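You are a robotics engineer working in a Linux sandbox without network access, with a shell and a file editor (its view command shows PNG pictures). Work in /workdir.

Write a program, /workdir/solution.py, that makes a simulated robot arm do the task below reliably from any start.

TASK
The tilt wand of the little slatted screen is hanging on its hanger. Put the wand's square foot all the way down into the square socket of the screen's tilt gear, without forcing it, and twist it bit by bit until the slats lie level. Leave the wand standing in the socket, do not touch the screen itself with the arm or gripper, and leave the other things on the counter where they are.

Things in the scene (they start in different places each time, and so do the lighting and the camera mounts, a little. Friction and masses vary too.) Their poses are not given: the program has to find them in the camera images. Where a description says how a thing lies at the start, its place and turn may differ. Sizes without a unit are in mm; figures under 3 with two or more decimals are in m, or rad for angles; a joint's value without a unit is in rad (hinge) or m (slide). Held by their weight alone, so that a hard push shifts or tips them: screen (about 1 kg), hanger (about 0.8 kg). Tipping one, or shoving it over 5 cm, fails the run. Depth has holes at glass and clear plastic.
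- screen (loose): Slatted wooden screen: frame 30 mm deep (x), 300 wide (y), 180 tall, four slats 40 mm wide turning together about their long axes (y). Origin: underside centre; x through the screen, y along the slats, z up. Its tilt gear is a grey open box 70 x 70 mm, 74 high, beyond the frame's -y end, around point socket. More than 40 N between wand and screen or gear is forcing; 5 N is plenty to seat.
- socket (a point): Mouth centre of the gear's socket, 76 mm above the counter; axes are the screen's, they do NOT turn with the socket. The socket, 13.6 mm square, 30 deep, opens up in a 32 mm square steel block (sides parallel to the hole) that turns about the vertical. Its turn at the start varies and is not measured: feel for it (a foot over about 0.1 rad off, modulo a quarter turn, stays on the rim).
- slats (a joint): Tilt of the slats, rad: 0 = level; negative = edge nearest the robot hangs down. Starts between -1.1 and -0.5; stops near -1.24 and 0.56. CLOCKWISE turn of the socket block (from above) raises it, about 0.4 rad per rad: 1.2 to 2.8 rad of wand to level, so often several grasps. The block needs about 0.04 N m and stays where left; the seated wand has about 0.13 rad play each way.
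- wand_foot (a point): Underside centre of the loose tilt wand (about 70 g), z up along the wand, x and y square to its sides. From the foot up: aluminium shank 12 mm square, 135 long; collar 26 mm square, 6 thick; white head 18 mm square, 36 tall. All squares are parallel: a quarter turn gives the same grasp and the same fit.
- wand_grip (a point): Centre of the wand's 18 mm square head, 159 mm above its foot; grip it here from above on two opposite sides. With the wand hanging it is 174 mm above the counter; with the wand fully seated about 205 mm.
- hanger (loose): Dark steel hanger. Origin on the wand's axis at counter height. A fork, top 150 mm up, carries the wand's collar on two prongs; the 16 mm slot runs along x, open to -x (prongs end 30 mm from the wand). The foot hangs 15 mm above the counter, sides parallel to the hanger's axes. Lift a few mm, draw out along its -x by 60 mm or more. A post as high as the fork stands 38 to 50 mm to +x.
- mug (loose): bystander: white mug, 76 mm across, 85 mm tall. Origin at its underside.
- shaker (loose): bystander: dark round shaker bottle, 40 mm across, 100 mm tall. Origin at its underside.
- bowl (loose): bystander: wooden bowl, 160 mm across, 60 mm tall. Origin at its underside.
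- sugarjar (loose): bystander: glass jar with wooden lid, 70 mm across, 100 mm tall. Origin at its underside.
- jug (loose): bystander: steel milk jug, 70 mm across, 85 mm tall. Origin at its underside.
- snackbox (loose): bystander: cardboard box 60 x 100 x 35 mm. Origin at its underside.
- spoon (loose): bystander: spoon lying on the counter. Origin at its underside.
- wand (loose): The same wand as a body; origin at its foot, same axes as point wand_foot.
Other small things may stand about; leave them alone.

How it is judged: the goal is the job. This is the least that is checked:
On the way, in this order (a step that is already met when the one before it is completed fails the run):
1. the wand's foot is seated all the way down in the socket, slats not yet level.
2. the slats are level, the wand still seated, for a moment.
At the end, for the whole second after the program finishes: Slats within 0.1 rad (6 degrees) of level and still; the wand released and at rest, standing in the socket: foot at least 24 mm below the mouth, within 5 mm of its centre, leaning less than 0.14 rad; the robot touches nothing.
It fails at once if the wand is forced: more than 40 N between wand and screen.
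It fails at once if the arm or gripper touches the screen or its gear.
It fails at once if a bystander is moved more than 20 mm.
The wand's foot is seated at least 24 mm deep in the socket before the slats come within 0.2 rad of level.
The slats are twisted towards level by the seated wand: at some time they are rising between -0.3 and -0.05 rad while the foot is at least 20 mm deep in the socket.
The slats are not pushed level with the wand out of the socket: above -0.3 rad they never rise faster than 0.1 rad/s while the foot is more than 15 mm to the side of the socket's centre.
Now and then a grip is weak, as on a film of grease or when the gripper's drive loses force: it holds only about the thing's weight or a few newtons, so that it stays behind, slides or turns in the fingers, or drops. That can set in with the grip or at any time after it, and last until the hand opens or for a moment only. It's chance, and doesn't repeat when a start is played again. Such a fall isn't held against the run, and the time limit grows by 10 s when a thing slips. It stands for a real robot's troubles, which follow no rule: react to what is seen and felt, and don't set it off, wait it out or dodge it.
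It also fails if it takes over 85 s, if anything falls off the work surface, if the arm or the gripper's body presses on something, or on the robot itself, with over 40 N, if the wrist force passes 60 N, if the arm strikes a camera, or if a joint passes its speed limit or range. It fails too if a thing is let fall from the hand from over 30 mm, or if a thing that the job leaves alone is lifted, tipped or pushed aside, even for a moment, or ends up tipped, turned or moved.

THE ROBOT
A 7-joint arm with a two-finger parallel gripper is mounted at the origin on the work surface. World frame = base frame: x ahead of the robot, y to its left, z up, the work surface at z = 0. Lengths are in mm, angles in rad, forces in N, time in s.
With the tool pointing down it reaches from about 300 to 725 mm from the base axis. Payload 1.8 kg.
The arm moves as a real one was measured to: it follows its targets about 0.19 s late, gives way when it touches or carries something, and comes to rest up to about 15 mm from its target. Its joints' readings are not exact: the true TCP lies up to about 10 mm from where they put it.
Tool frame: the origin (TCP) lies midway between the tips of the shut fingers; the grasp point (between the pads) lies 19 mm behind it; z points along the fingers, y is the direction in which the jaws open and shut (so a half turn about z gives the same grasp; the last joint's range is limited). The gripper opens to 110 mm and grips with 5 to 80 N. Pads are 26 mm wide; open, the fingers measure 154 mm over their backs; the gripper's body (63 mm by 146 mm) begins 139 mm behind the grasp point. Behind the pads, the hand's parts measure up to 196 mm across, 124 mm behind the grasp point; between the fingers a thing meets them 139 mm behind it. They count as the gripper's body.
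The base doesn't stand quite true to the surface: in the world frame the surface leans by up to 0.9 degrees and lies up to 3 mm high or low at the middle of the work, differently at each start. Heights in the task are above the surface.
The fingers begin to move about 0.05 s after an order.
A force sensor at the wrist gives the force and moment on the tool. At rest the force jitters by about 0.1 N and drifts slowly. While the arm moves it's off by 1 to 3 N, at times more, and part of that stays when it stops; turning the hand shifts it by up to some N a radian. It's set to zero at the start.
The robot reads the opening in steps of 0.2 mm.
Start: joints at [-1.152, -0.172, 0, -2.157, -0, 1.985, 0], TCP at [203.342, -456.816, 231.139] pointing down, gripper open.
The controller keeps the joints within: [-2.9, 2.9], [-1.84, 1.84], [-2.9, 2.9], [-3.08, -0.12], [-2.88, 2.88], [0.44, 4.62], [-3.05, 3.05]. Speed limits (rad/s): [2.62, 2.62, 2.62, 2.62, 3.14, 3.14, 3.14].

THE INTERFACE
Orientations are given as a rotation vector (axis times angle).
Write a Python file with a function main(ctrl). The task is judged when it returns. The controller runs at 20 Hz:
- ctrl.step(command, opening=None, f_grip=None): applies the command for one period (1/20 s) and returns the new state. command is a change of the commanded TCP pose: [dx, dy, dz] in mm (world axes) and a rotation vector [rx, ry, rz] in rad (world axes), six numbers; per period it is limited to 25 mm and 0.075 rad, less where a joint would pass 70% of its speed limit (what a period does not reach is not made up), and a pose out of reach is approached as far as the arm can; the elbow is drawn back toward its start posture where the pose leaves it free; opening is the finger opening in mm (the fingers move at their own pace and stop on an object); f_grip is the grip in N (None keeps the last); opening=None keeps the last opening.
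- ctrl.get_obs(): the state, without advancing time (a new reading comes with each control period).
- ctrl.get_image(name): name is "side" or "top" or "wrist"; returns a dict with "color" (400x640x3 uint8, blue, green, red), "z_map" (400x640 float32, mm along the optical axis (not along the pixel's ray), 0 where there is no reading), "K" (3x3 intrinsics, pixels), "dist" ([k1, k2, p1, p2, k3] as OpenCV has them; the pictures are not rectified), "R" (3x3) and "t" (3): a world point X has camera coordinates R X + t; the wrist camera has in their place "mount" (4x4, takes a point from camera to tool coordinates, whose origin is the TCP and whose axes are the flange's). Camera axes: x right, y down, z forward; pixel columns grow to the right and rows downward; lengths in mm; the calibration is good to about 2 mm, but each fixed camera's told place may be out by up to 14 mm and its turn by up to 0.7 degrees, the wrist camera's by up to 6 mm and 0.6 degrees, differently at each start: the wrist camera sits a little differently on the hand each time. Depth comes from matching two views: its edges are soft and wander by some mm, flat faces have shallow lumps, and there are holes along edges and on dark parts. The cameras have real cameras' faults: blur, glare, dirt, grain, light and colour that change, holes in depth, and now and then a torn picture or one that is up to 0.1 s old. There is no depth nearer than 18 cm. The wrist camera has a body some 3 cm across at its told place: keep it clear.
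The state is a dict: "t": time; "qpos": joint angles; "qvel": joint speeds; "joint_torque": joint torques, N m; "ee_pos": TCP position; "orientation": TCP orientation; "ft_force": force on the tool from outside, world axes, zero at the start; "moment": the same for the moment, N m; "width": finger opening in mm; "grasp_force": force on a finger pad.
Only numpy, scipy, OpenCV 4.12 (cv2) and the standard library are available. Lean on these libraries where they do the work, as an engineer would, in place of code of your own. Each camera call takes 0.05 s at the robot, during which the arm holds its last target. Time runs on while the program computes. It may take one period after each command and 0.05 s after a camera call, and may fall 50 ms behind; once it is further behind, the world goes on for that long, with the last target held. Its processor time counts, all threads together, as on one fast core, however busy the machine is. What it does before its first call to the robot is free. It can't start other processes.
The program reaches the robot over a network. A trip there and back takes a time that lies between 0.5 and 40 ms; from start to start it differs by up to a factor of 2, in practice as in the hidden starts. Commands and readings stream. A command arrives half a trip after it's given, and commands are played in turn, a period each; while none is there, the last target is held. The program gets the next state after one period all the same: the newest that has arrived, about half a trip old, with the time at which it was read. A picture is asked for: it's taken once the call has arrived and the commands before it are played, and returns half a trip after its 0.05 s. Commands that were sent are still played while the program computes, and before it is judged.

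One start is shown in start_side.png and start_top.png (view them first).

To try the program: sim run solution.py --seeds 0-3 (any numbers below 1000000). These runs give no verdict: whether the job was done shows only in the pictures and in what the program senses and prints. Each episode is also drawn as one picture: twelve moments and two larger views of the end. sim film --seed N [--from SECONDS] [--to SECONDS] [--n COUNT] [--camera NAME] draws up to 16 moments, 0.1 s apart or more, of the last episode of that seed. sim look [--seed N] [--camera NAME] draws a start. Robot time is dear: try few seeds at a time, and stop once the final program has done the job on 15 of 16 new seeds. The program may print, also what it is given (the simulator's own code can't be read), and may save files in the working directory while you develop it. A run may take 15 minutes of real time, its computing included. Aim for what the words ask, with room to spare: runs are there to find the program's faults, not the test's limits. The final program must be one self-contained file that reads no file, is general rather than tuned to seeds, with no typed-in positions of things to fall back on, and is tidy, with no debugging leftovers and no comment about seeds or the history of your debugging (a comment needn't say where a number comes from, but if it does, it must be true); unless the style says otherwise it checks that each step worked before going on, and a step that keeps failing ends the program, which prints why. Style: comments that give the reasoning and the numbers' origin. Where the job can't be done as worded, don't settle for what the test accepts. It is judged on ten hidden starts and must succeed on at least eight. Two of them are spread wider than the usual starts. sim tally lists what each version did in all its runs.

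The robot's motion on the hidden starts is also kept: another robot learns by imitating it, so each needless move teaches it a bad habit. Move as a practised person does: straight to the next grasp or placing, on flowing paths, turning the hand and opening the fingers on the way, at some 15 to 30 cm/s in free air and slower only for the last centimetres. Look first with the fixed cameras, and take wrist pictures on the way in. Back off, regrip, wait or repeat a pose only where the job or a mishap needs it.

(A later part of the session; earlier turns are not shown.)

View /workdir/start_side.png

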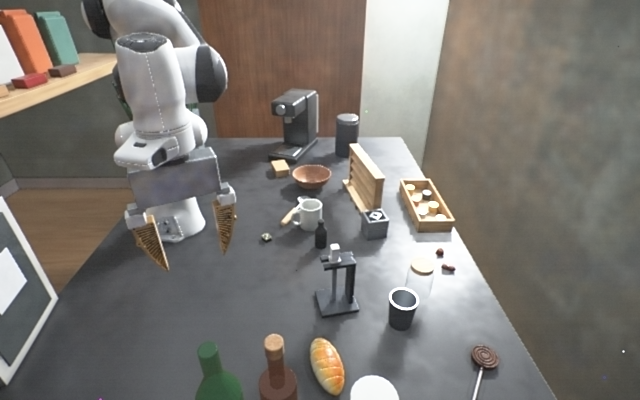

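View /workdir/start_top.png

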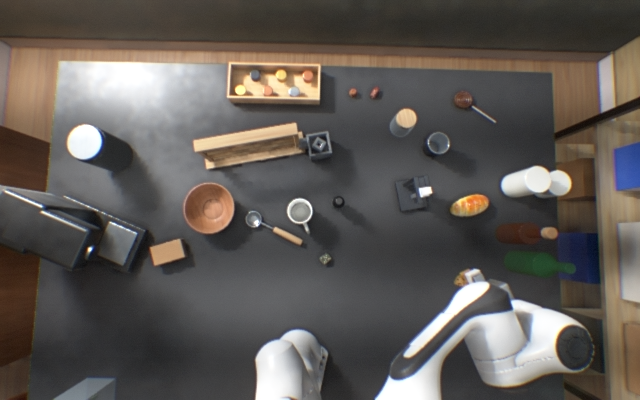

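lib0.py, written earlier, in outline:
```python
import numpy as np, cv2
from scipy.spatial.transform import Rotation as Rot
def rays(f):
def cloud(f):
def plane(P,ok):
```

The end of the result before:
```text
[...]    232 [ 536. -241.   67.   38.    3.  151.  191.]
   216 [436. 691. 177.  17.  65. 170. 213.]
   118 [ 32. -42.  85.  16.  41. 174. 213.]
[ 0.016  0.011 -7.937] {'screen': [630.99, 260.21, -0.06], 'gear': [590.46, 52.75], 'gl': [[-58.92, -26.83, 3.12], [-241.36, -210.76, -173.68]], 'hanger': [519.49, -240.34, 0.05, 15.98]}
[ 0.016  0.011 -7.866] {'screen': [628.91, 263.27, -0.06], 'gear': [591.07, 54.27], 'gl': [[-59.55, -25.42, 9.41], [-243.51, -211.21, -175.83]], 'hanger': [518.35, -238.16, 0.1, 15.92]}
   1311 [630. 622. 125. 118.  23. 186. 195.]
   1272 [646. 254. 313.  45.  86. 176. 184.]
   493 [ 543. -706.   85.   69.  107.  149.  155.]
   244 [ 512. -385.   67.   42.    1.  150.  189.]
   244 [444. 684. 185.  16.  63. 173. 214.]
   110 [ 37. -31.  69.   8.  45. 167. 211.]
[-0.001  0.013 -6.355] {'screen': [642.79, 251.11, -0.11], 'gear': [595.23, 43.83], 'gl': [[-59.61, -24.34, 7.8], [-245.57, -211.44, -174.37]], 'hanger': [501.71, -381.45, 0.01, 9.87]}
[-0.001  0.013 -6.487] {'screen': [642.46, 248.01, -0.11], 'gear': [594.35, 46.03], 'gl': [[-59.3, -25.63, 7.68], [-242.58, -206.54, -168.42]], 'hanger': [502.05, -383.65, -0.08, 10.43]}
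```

```bash
cd /workdir; cat > mk.sh <<'E'
#!/bin/bash
# dev helper: concatenate library + script
sed '/^if __name__/,$d' $1 > $3; cat $2 >> $3
E
chmod +x mk.sh; cat > c2.py <<'E'
import pickle,time
def down(yaw,tilt=0.): return Rot.from_euler('z',yaw)*Rot.from_euler('y',tilt)*Rot.from_euler('x',np.pi)
class A:
    def __init__(s,ctrl):
        s.c=ctrl; s.o=ctrl.get_obs(); s.p=s.o['ee_pos'].copy(); s.R=Rot.from_rotvec(s.o['orientation']); s.log=[]; s.yaw=-1.152; s.tilt=0
    def to(s,p,R,**k):
        s.o=s.c.step(np.r_[p-s.p,(R*s.R.inv()).as_rotvec()],**k); s.p=p.copy(); s.R=R
        s.log.append(dict(s.o,cp=s.p.copy(),cr=R.as_rotvec()))
    def move(s,p,yaw,tilt=0,hold=12,**k):
        p=np.array(p,float);p0=s.p.copy();y0=s.yaw;t0=s.tilt
        n=int(max(np.linalg.norm(p-p0)/200,abs(yaw-y0)/0.7,abs(tilt-t0)/0.5,0.5)*20)
        for i in range(1,n+1):
            a=i/n;a=a*a*(3-2*a); s.to(p0+(p-p0)*a,down(y0+(yaw-y0)*a,t0+(tilt-t0)*a),**k)
        s.yaw=yaw;s.tilt=tilt
        for i in range(hold): s.to(p,s.R)
def main(ctrl):
    top=ctrl.get_image('top'); o,c=coarse(top); a=A(ctrl); ims=[]
    def snap(n):
        f=ctrl.get_image('wrist'); f['obs']=ctrl.get_obs(); f['name']=n; ims.append(f)
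        print(n,np.round(a.o['ee_pos']-a.p,1),np.round((Rot.from_rotvec(a.o['orientation'])*a.R.inv()).as_rotvec(),3),np.round(a.o['ft_force'],1),np.round(a.o['moment'],2))
    hx,hy,hyaw,_=o['hanger']; gx,gy=o['gear']; sy=o['screen'][2]
    a.move([hx-60,hy-20,270],hyaw,opening=50); snap('h0')
    a.move([hx,hy,225],hyaw); snap('h1')
    a.move([hx-70,hy,270],hyaw); snap('h2')
    a.move([gx-100,gy-60,270],0.3); snap('g0')
    a.move([gx,gy,240],0.0,opening=18); snap('g1')
    a.move([gx,gy,240],np.pi/2); snap('g2')
    a.move([gx,gy,215],0.7); snap('g3')
    a.move([gx,gy,215],-np.pi/2); snap('g4')
    a.move([gx,gy,215],-2.3); snap('g5')
    a.move([gx,gy,215],-3.0); snap('g6')
    a.move([gx-110,gy+150,230],0.0,-0.8,opening=110); snap('s0')
    a.move([gx-110,gy+60,200],0.0,-0.9,opening=110); snap('s1')
    pickle.dump(dict(top=top,ims=ims,log=a.log,o=o),open(f'/workdir/data/c2_{int(hx)}.pkl','wb'))
E
./mk.sh lib0.py c2.py run.py; sim run run.py --seeds 0-1; ls data pics
```

```text
seed 0: ran (27.42 s, 0.08 s of it while the program computed)
  peaks (forces smoothed over 0.04 s; joint_speed as a share of its limit): {'wrist_N': 1.87, 'joint_speed': 0.71}
  printed:
    h0 [ 2.3  4.7 -3.8] [ 0.004 -0.018 -0.018] [-5.1 -1.6 -0.2] [-0.05  0.26  0.05]
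    h1 [-2.   7.2 -3.7] [ 0.021 -0.006  0.006] [-5.2 -1.8  0.2] [-0.15  0.25  0.05]
    h2 [ 3.9 -3.6 -1.6] [-0.005  0.005 -0.014] [-4.8 -1.5 -0.2] [-0.03  0.21  0.06]
    g0 [ 0.6 -5.1 -1.6] [-0.011  0.021  0.011] [-5.6 -3.5 -0.2] [-0.13  0.2   0.06]
    g1 [-2.3  3.  -4.7] [ 0.019 -0.003  0.011] [-4.7 -2.   0.3] [-0.13  0.17  0.05]
    g2 [-1.7  3.7 -4.7] [ 0.011 -0.003 -0.018] [-3.8 -8.6 -0.2] [-0.38  0.17  0.1 ]
    g3 [-2.4 -3.8  0.8] [-0.011  0.013  0.018] [-5.3 -4.9  0.2] [-0.17  0.22  0.07]
    g4 [-3.2 -6.3  0.5] [-0.02   0.015  0.019] [ 1.7 -0.7 -0.2] [ 0.01 -0.15 -0.01]
    g5 [-3.5 -5.6  0.1] [-0.02   0.016  0.02 ] [ 3.9 -2.9 -0.1] [-0.12 -0.23  0.02]
    g6 [-3.6 -5.4  0. ] [-0.017  0.016  0.02 ] [ 3.6 -6.1  0. ] [-0.26 -0.21  0.03]
    s0 [ 3.7  1.  -6.1] [ 0.004  0.019 -0.016] [-3.7 -1.5 -2.4] [0.02 1.81 0.01]
    s1 [ 5.8 42.1 19.2] [ 0.005  0.042 -0.003] [-3.2 -2.1 -2.4] [-0.02  1.94 -0.01]
seed 1: ran (27.13 s)
  peaks (forces smoothed over 0.04 s; joint_speed as a share of its limit): {'wrist_N': 1.9, 'joint_speed': 0.68}
  printed:
    h0 [ 0.2  1.5 -4. ] [-0.006 -0.011 -0.017] [1.3 2.8 0.1] [0.02 0.07 0.05]
    h1 [-2.5  6.6 -3.9] [ 0.021 -0.004  0.006] [1.1 2.8 0.6] [-0.07  0.03  0.06]
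    h2 [ 4.1 -3.  -1.4] [-0.006  0.005 -0.014] [1.6 2.8 0.1] [0.05 0.05 0.06]
    g0 [-1.5 -3.6 -2.9] [-0.013  0.01  -0.014] [ 0.7  4.5 -0.2] [0.01 0.01 0.08]
    g1 [-0.9  2.8 -5. ] [ 0.019 -0.007  0.011] [1.2 3.  0.3] [-0.06  0.02  0.06]
    g2 [-0.2  4.3 -4.6] [ 0.014 -0.008 -0.018] [-2.2  5.5  0.4] [-0.08  0.07  0.05]
    g3 [-2.3 -5.1  0.8] [-0.016  0.013  0.019] [0.3 5.1 0.1] [0.03 0.02 0.08]
    g4 [-3.2 -6.   0.6] [-0.02   0.014  0.018] [-1.1 -0.2  0.2] [ 0.02 -0.09 -0.01]
    g5 [-3.5 -5.3  0.2] [-0.019  0.015  0.019] [-3.2  0.4 -0.2] [ 0.   -0.09 -0.03]
    g6 [-3.6 -5.4  0.1] [-0.017  0.015  0.02 ] [-4.5  1.   0.3] [-0.05 -0.05 -0.01]
    s0 [ 4.2  1.1 -6. ] [ 0.002  0.016 -0.016] [-1.4  3.4  1.4] [0.06 1.64 0.05]
    s1 [-2.9 40.8 12.1] [ 0.011  0.038 -0.005] [-1.5  3.2  1.4] [0.02 1.75 0.06]
seed 0 drawn, picture: /workdir/pics/film_10_0.png
seed 1 drawn, picture: /workdir/pics/film_10_1.png
2 run
data:
c2_530.pkl
c2_542.pkl
s_1799220067.503.pkl
s_1799220067.774.pkl
s_1799220067.904.pkl
s_1799220068.040.pkl
s_1799220074.826.pkl
s_1799220075.094.pkl
s_1799220075.357.pkl
s_1799220075.419.pkl

pics:
film_10_0.png
film_10_1.png
look_1.png
look_2.png
look_3.png
look_4.png
```

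```bash
cd /workdir; cat > v2.py <<'E'
import pickle,glob,cv2,numpy as np,sys
from lib0 import *
def wc(f):
    T=np.eye(4);T[:3,:3]=Rot.from_rotvec(f['obs']['orientation']).as_matrix();T[:3,3]=f['obs']['ee_pos'];T=T@f['mount']
    f['R']=T[:3,:3].T;f['t']=-f['R']@T[:3,3];return f
if __name__=='__main__':
  d=pickle.load(open(sys.argv[1],'rb'))
  im=[f['color'] for f in d['ims']]
  cv2.imwrite('a.png',np.vstack([np.hstack(im[i:i+3]) for i in range(0,12,3)]))
  im=[]
  for f in d['ims']:
    P=cloud(wc(f)); c=cv2.applyColorMap(np.clip((P[...,2]+20)/240*255,0,255).astype(np.uint8),cv2.COLORMAP_TURBO); c[f['z_map']==0]=0; im.append(c)
  cv2.imwrite('b.png',np.vstack([np.hstack(im[i:i+3]) for i in range(0,12,3)]))
E
python3 v2.py data/c2_530.pkl
```

View /workdir/a.png

View /workdir/b.png

View /workdir/pics/film_10_0.png

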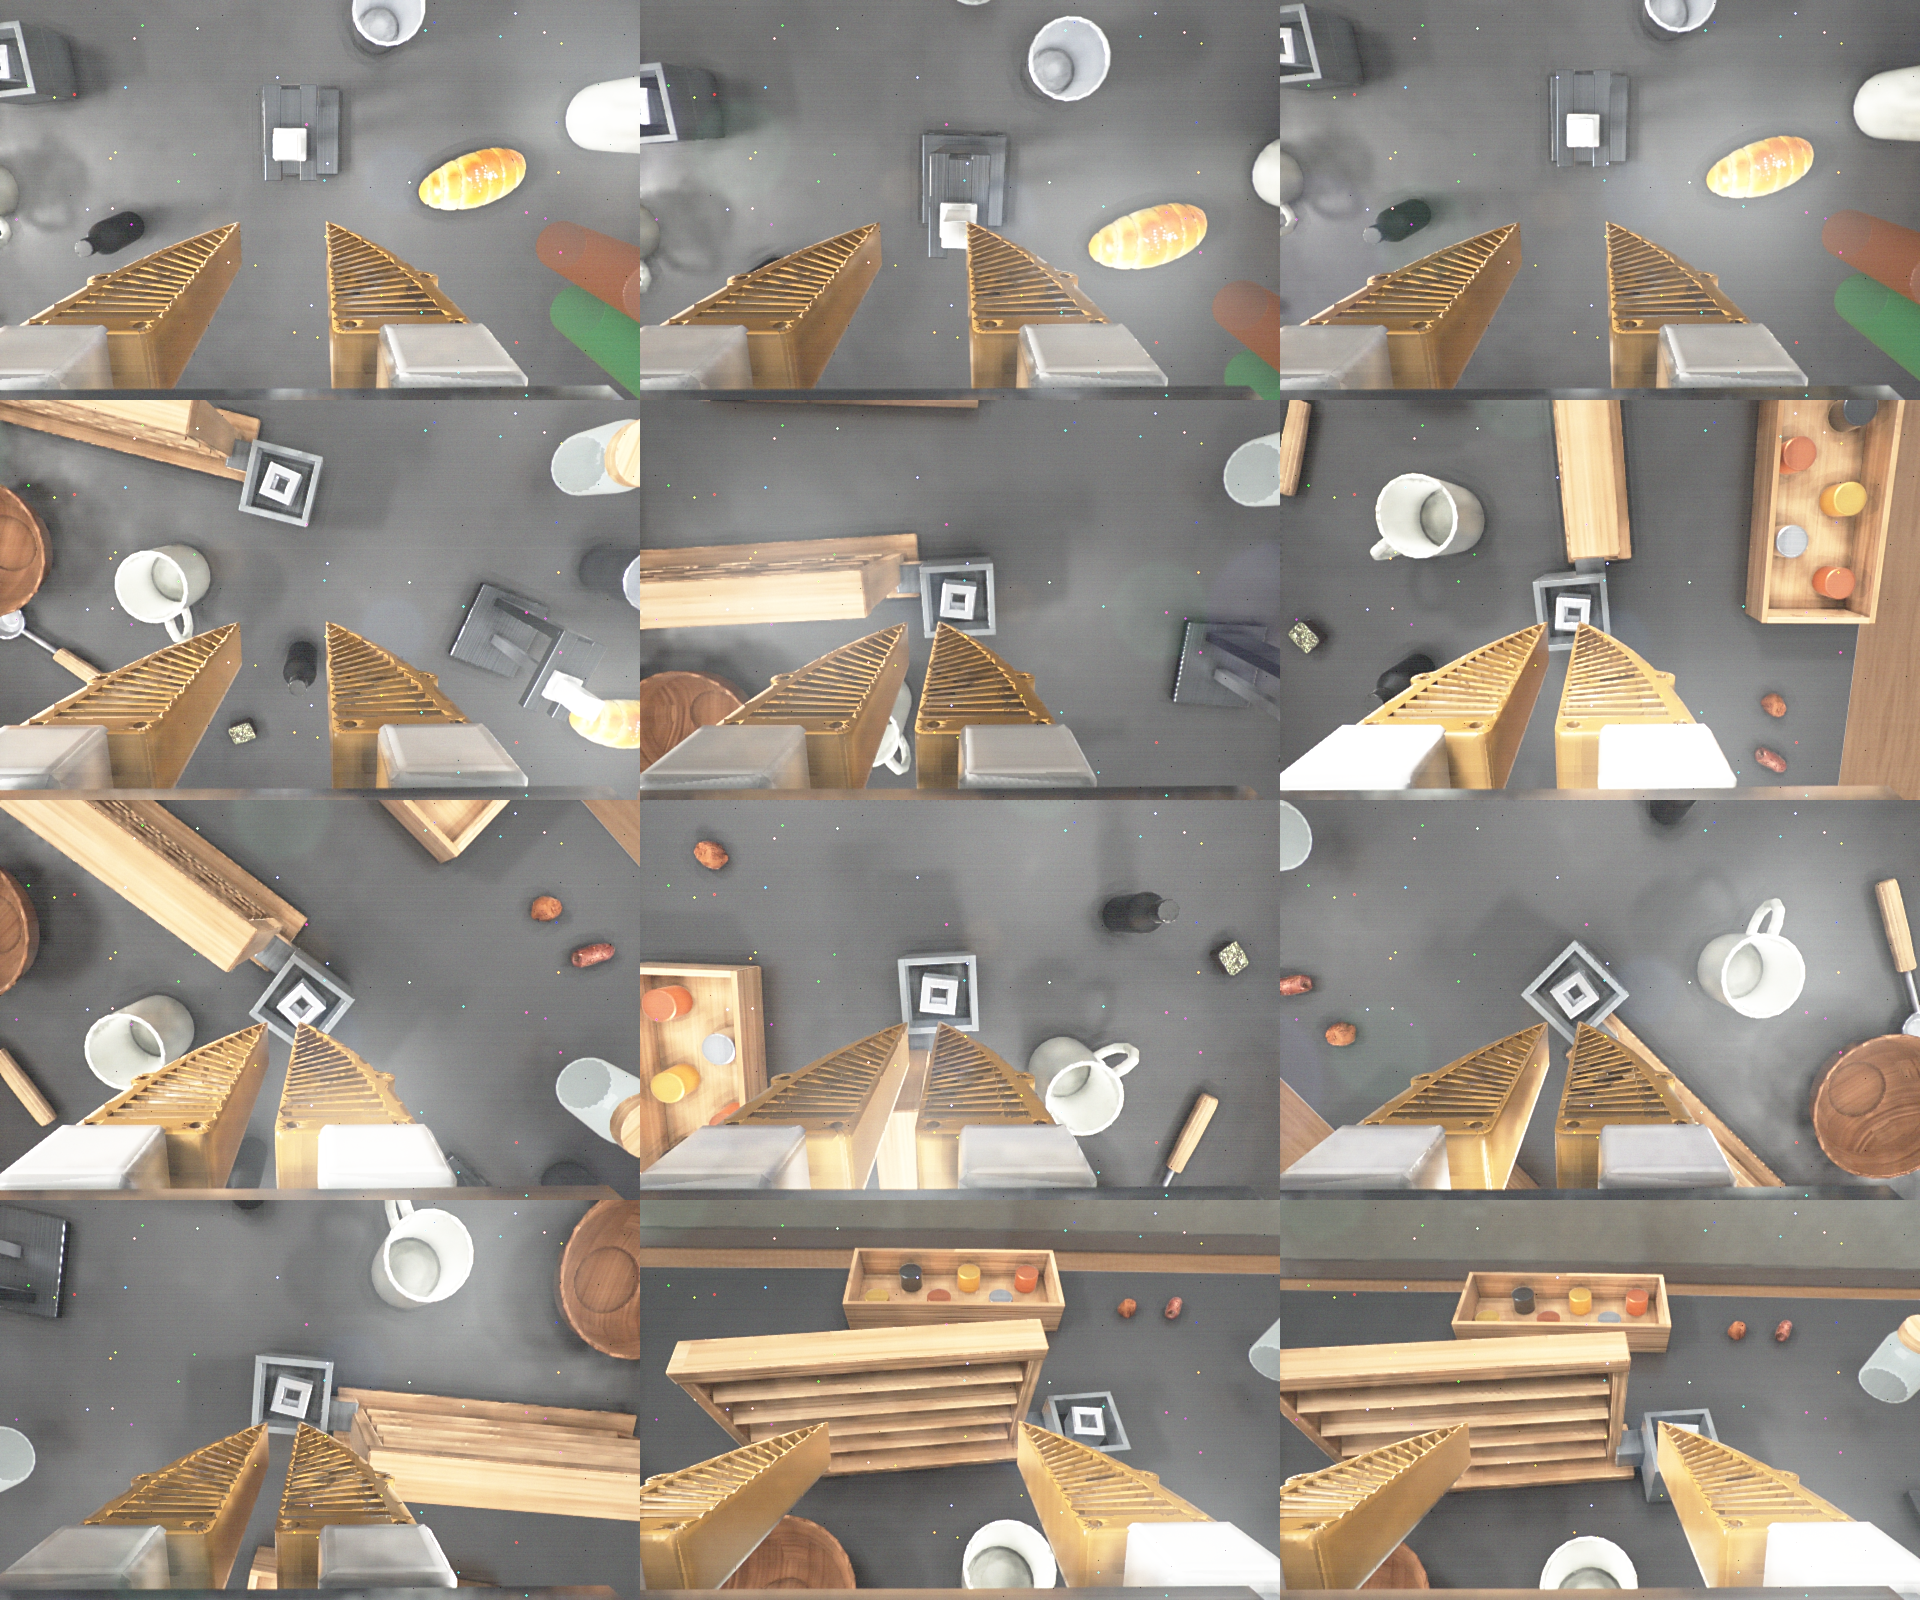

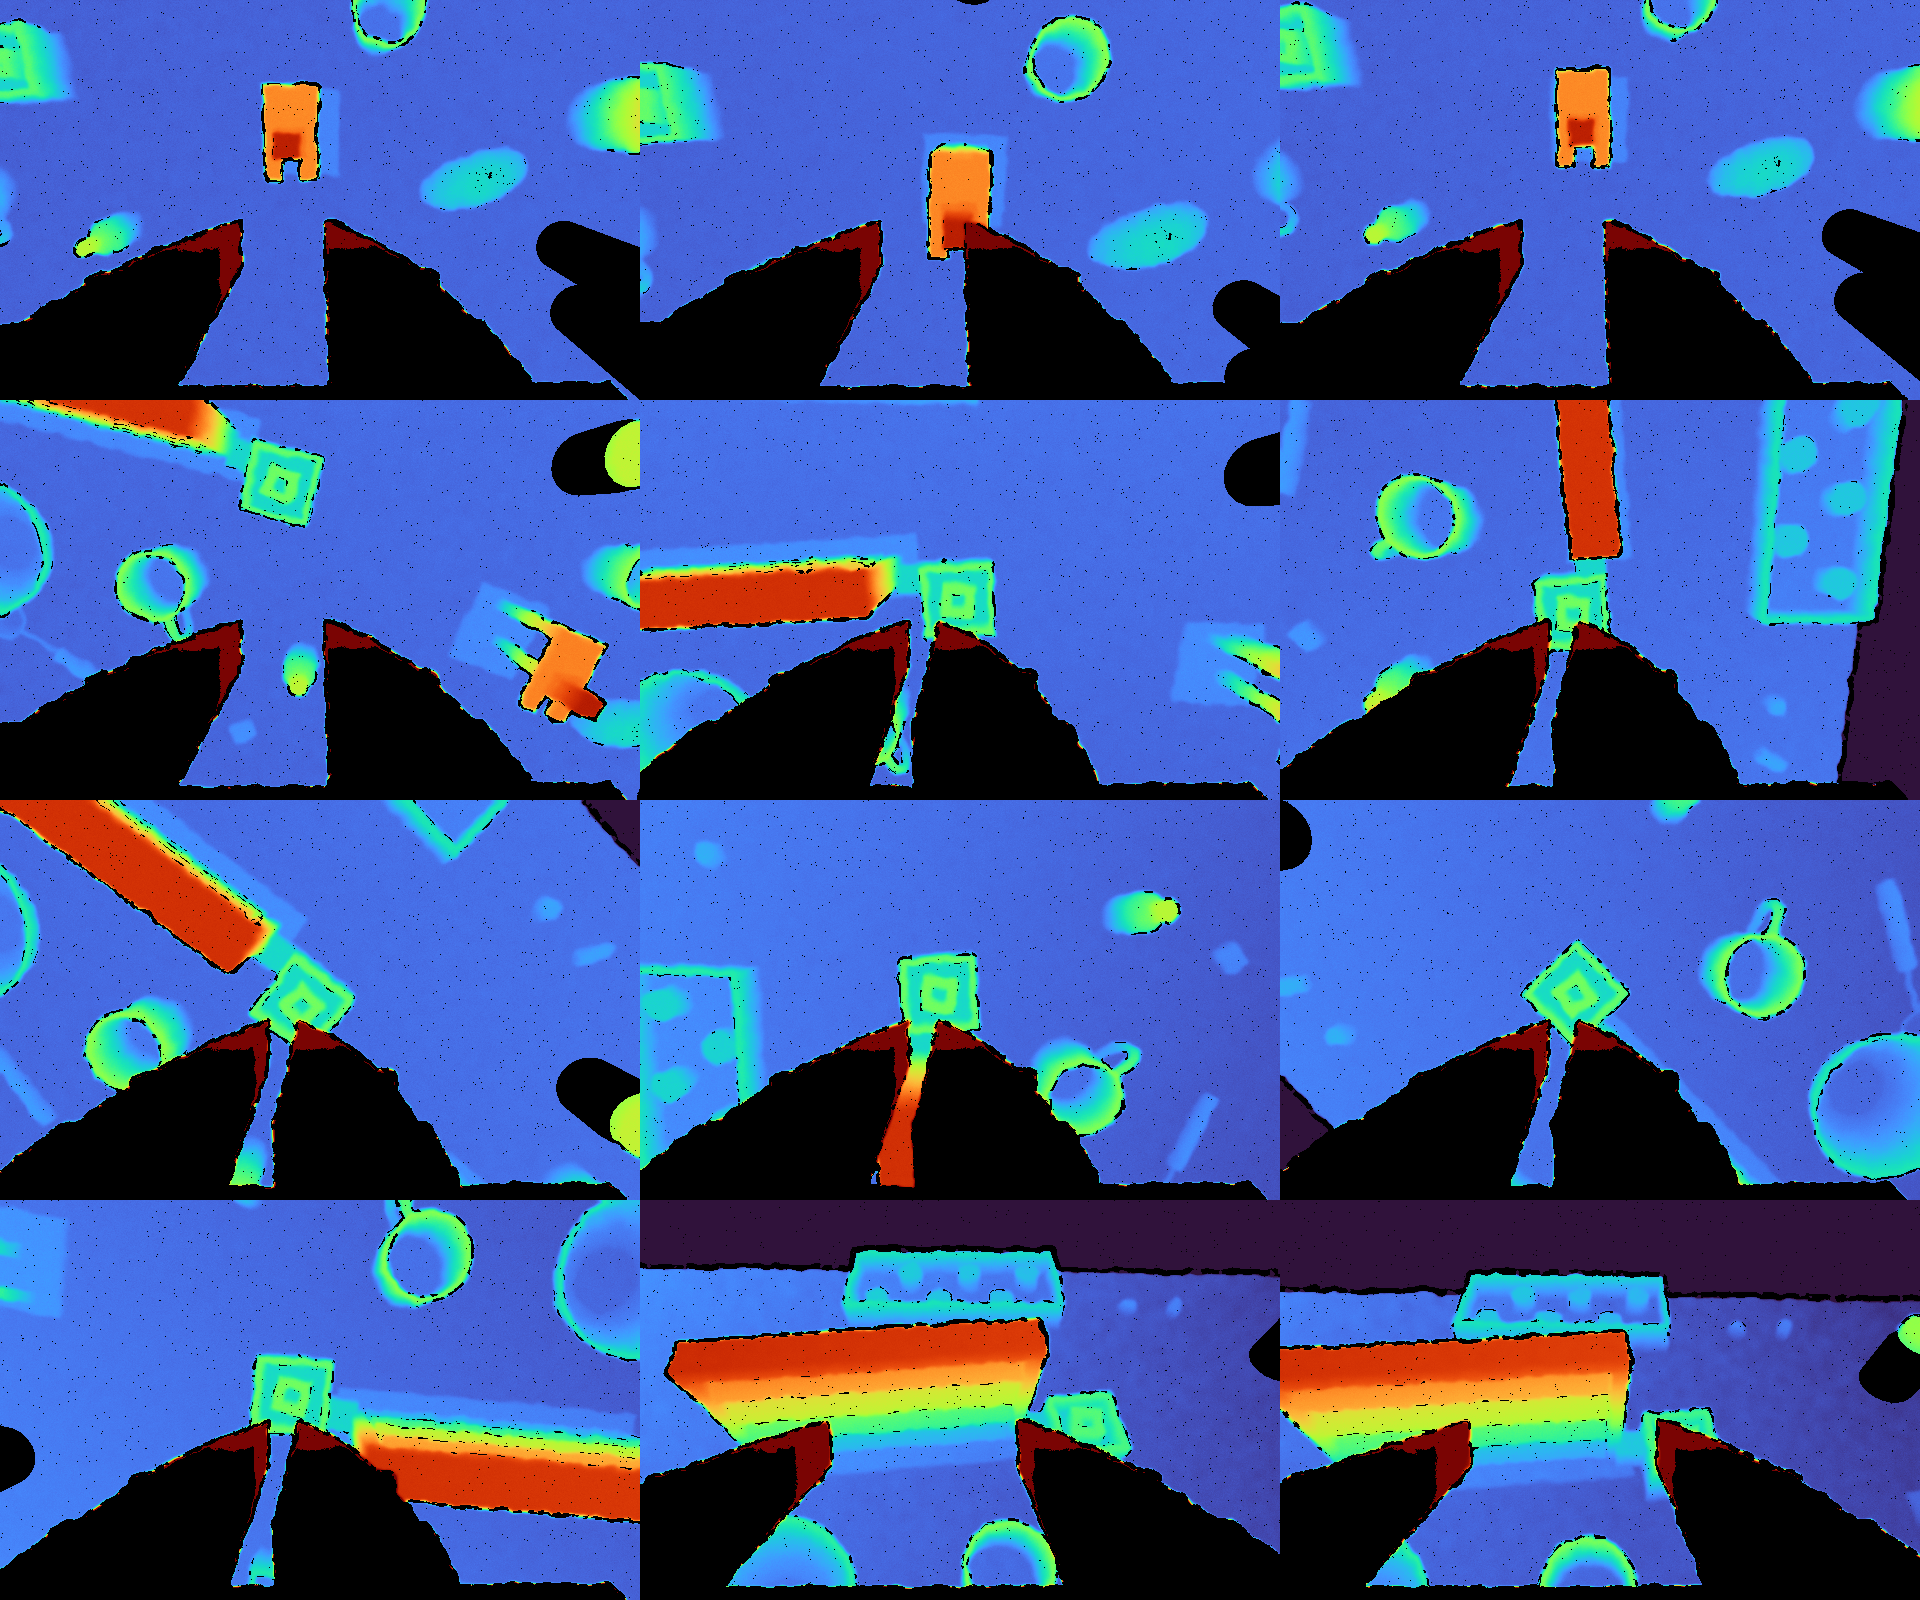

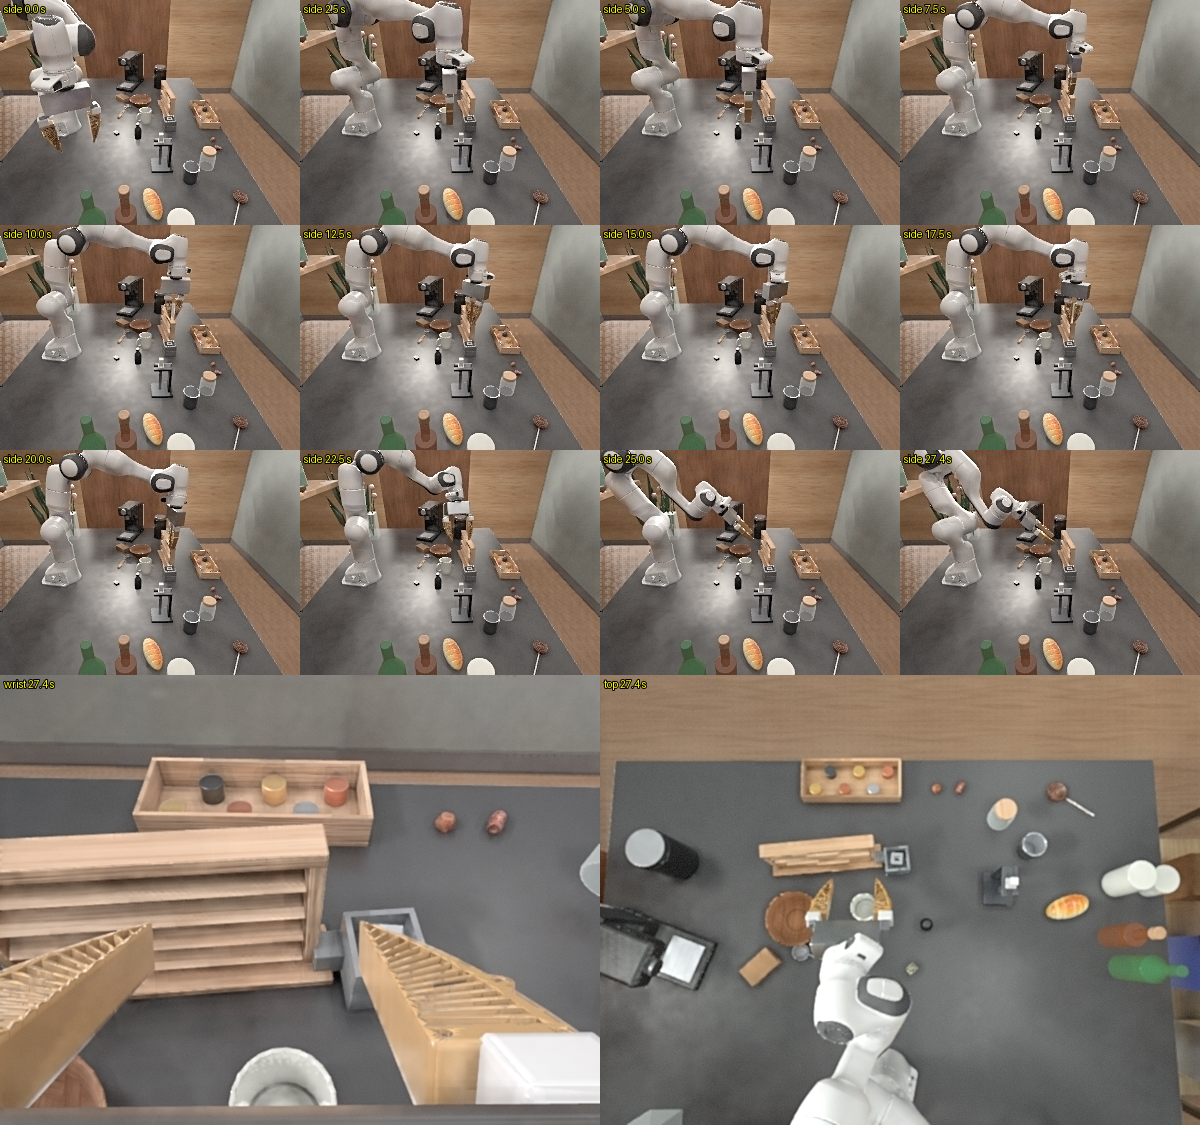

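```bash
cd /workdir; cat > v3.py <<'E'
from v2 import *
np.set_printoptions(suppress=True,precision=3)
rows=[]
for fn in sys.argv[1:]:
  d=pickle.load(open(fn,'rb')); cx,cy,yaw=d['o']['screen']; ims=[]
  for f in d['ims']:
    if f['name'] not in('g0','g1','g3','g6','s0','s1'): continue
    P=cloud(wc(f)); ok=f['z_map']>0; c=plane(P,ok)
    n=np.array([-c[0],-c[1],1]);n/=np.linalg.norm(n)
    ex=np.array([np.cos(yaw),np.sin(yaw),0]);ex-=n*(ex@n);ex/=np.linalg.norm(ex);ey=np.cross(n,ex)
    o=np.array([cx,cy,c@[cx,cy,1]]);L=(P-o)@np.c_[ex,ey,n]
    k=ok&(np.abs(L[...,0])<50)&(np.abs(L[...,1])<175)&(L[...,2]>172)&(L[...,2]<188)
    (a,b),(w,h),ang=cv2.minAreaRect(L[k][:,:2].astype(np.float32))
    Q=L[k]; 
    # edges of top rail
    ys=np.arange(-130,130,10);m=[]
    for y in ys:
        q=Q[(Q[:,1]>y)&(Q[:,1]<y+10)]
        if len(q)>100 and np.ptp(q[:,0])>26: m.append((y+5,np.percentile(q[:,0],[3,97]).mean()))
    if len(m)<2: m=[(0,a),(1,a)]
    m=np.array(m);pf=np.polyfit(m[:,0],m[:,1],1)
    print(f['name'],c,pf,np.median(Q[:,2]),w,h,Q[:,1].min(), 'cam',((-f['R'].T@f['t'])-o)@np.c_[ex,ey,n])
    L[...,0]-=np.polyval(pf,L[...,1])
    k=ok&(np.abs(L[...,0])<40)&(np.abs(L[...,1])<120)
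    S=4;im=np.zeros((200*S,80*S),np.float32);q=L[k]
    u=((q[:,0]+40)*S).astype(int);v=((190-q[:,2])*S).astype(int);g=(v>=0)&(v<200*S)
    np.add.at(im,(v[g],u[g]),1); im=cv2.cvtColor(np.clip(np.sqrt(im)*90,0,255).astype(np.uint8),cv2.COLOR_GRAY2BGR)
    for z in range(0,190,10): im[(190-z)*S,::6]=(0,160,0)
    for x in range(-30,40,10): im[::6,(x+40)*S]=(0,160,0)
    cv2.putText(im,f['name'],(5,15),0,.5,(0,255,255)); ims.append(im)
  rows.append(np.hstack(ims))
cv2.imwrite('a.png',np.vstack(rows))
E
python3 v3.py data/c2_*.pkl
```

View /workdir/a.png

```text
g0 [ 0.004 -0.001  7.457] [  0.    -21.585] 179.7220000204327 23.380237579345703 101.84169006347656 -162.392087780044 cam [ -55.285 -269.291  479.001]
g1 [0.009 0.    5.525] [ 0.017 -2.817] 179.72585832699028 177.32029724121094 42.13426971435547 -165.20229229250825 cam [  37.989 -235.492  445.982]
g3 [ 0.004 -0.002  8.47 ] [-0.    -3.789] 179.790257065043 165.7812042236328 35.871891021728516 -161.3490419368459 cam [  42.9   -188.634  425.395]
g6 [ 0.015 -0.015  1.06 ] [0.022 3.338] 179.69264292702138 201.50860595703125 57.227935791015625 -163.52209024462525 cam [ -87.789 -193.404  428.   ]
s0 [0.007 0.027 0.875] [ -0.004 -12.224] 179.53062650588018 42.487327575683594 303.24554443359375 -145.1027866971126 cam [-227.442  -48.197  420.96 ]
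s1 [0.002 0.025 2.338] [ -0.004 -14.788] 179.6142190503547 41.901573181152344 287.4557800292969 -144.17910130479729 cam [-246.699  -98.427  409.708]
g0 [-0.006 -0.016  7.742] [ 0.    -5.894] 177.8736734533839 2.8600947856903076 14.281851768493652 -174.85949286065284 cam [ -55.21  -282.728  483.28 ]
g1 [-0.003 -0.015  7.206] [ 0.034 17.377] 179.9911585737953 181.5004425048828 73.18539428710938 -174.99589446209492 cam [  36.65  -235.224  452.049]
g3 [-0.004 -0.016  7.695] [ 0.012 12.94 ] 180.0026170712302 130.4239501953125 34.138580322265625 -174.9953133923579 cam [  35.704 -187.413  431.906]
g6 [ 0.001 -0.018  3.924] [ 0.039 23.181] 180.032679733289 244.9775848388672 49.931488037109375 -171.24428192077514 cam [ -95.447 -207.078  432.945]
s0 [-0.004  0.014  2.661] [0.016 7.724] 179.85952271734234 304.3783874511719 41.88240051269531 -162.0725867996581 cam [-253.982  -87.806  424.664]
s1 [-0.007  0.014  3.885] [0.011 6.436] 179.71946767210957 303.8101501464844 42.593624114990234 -160.4770327311881 cam [-273.453 -142.429  404.106]
```

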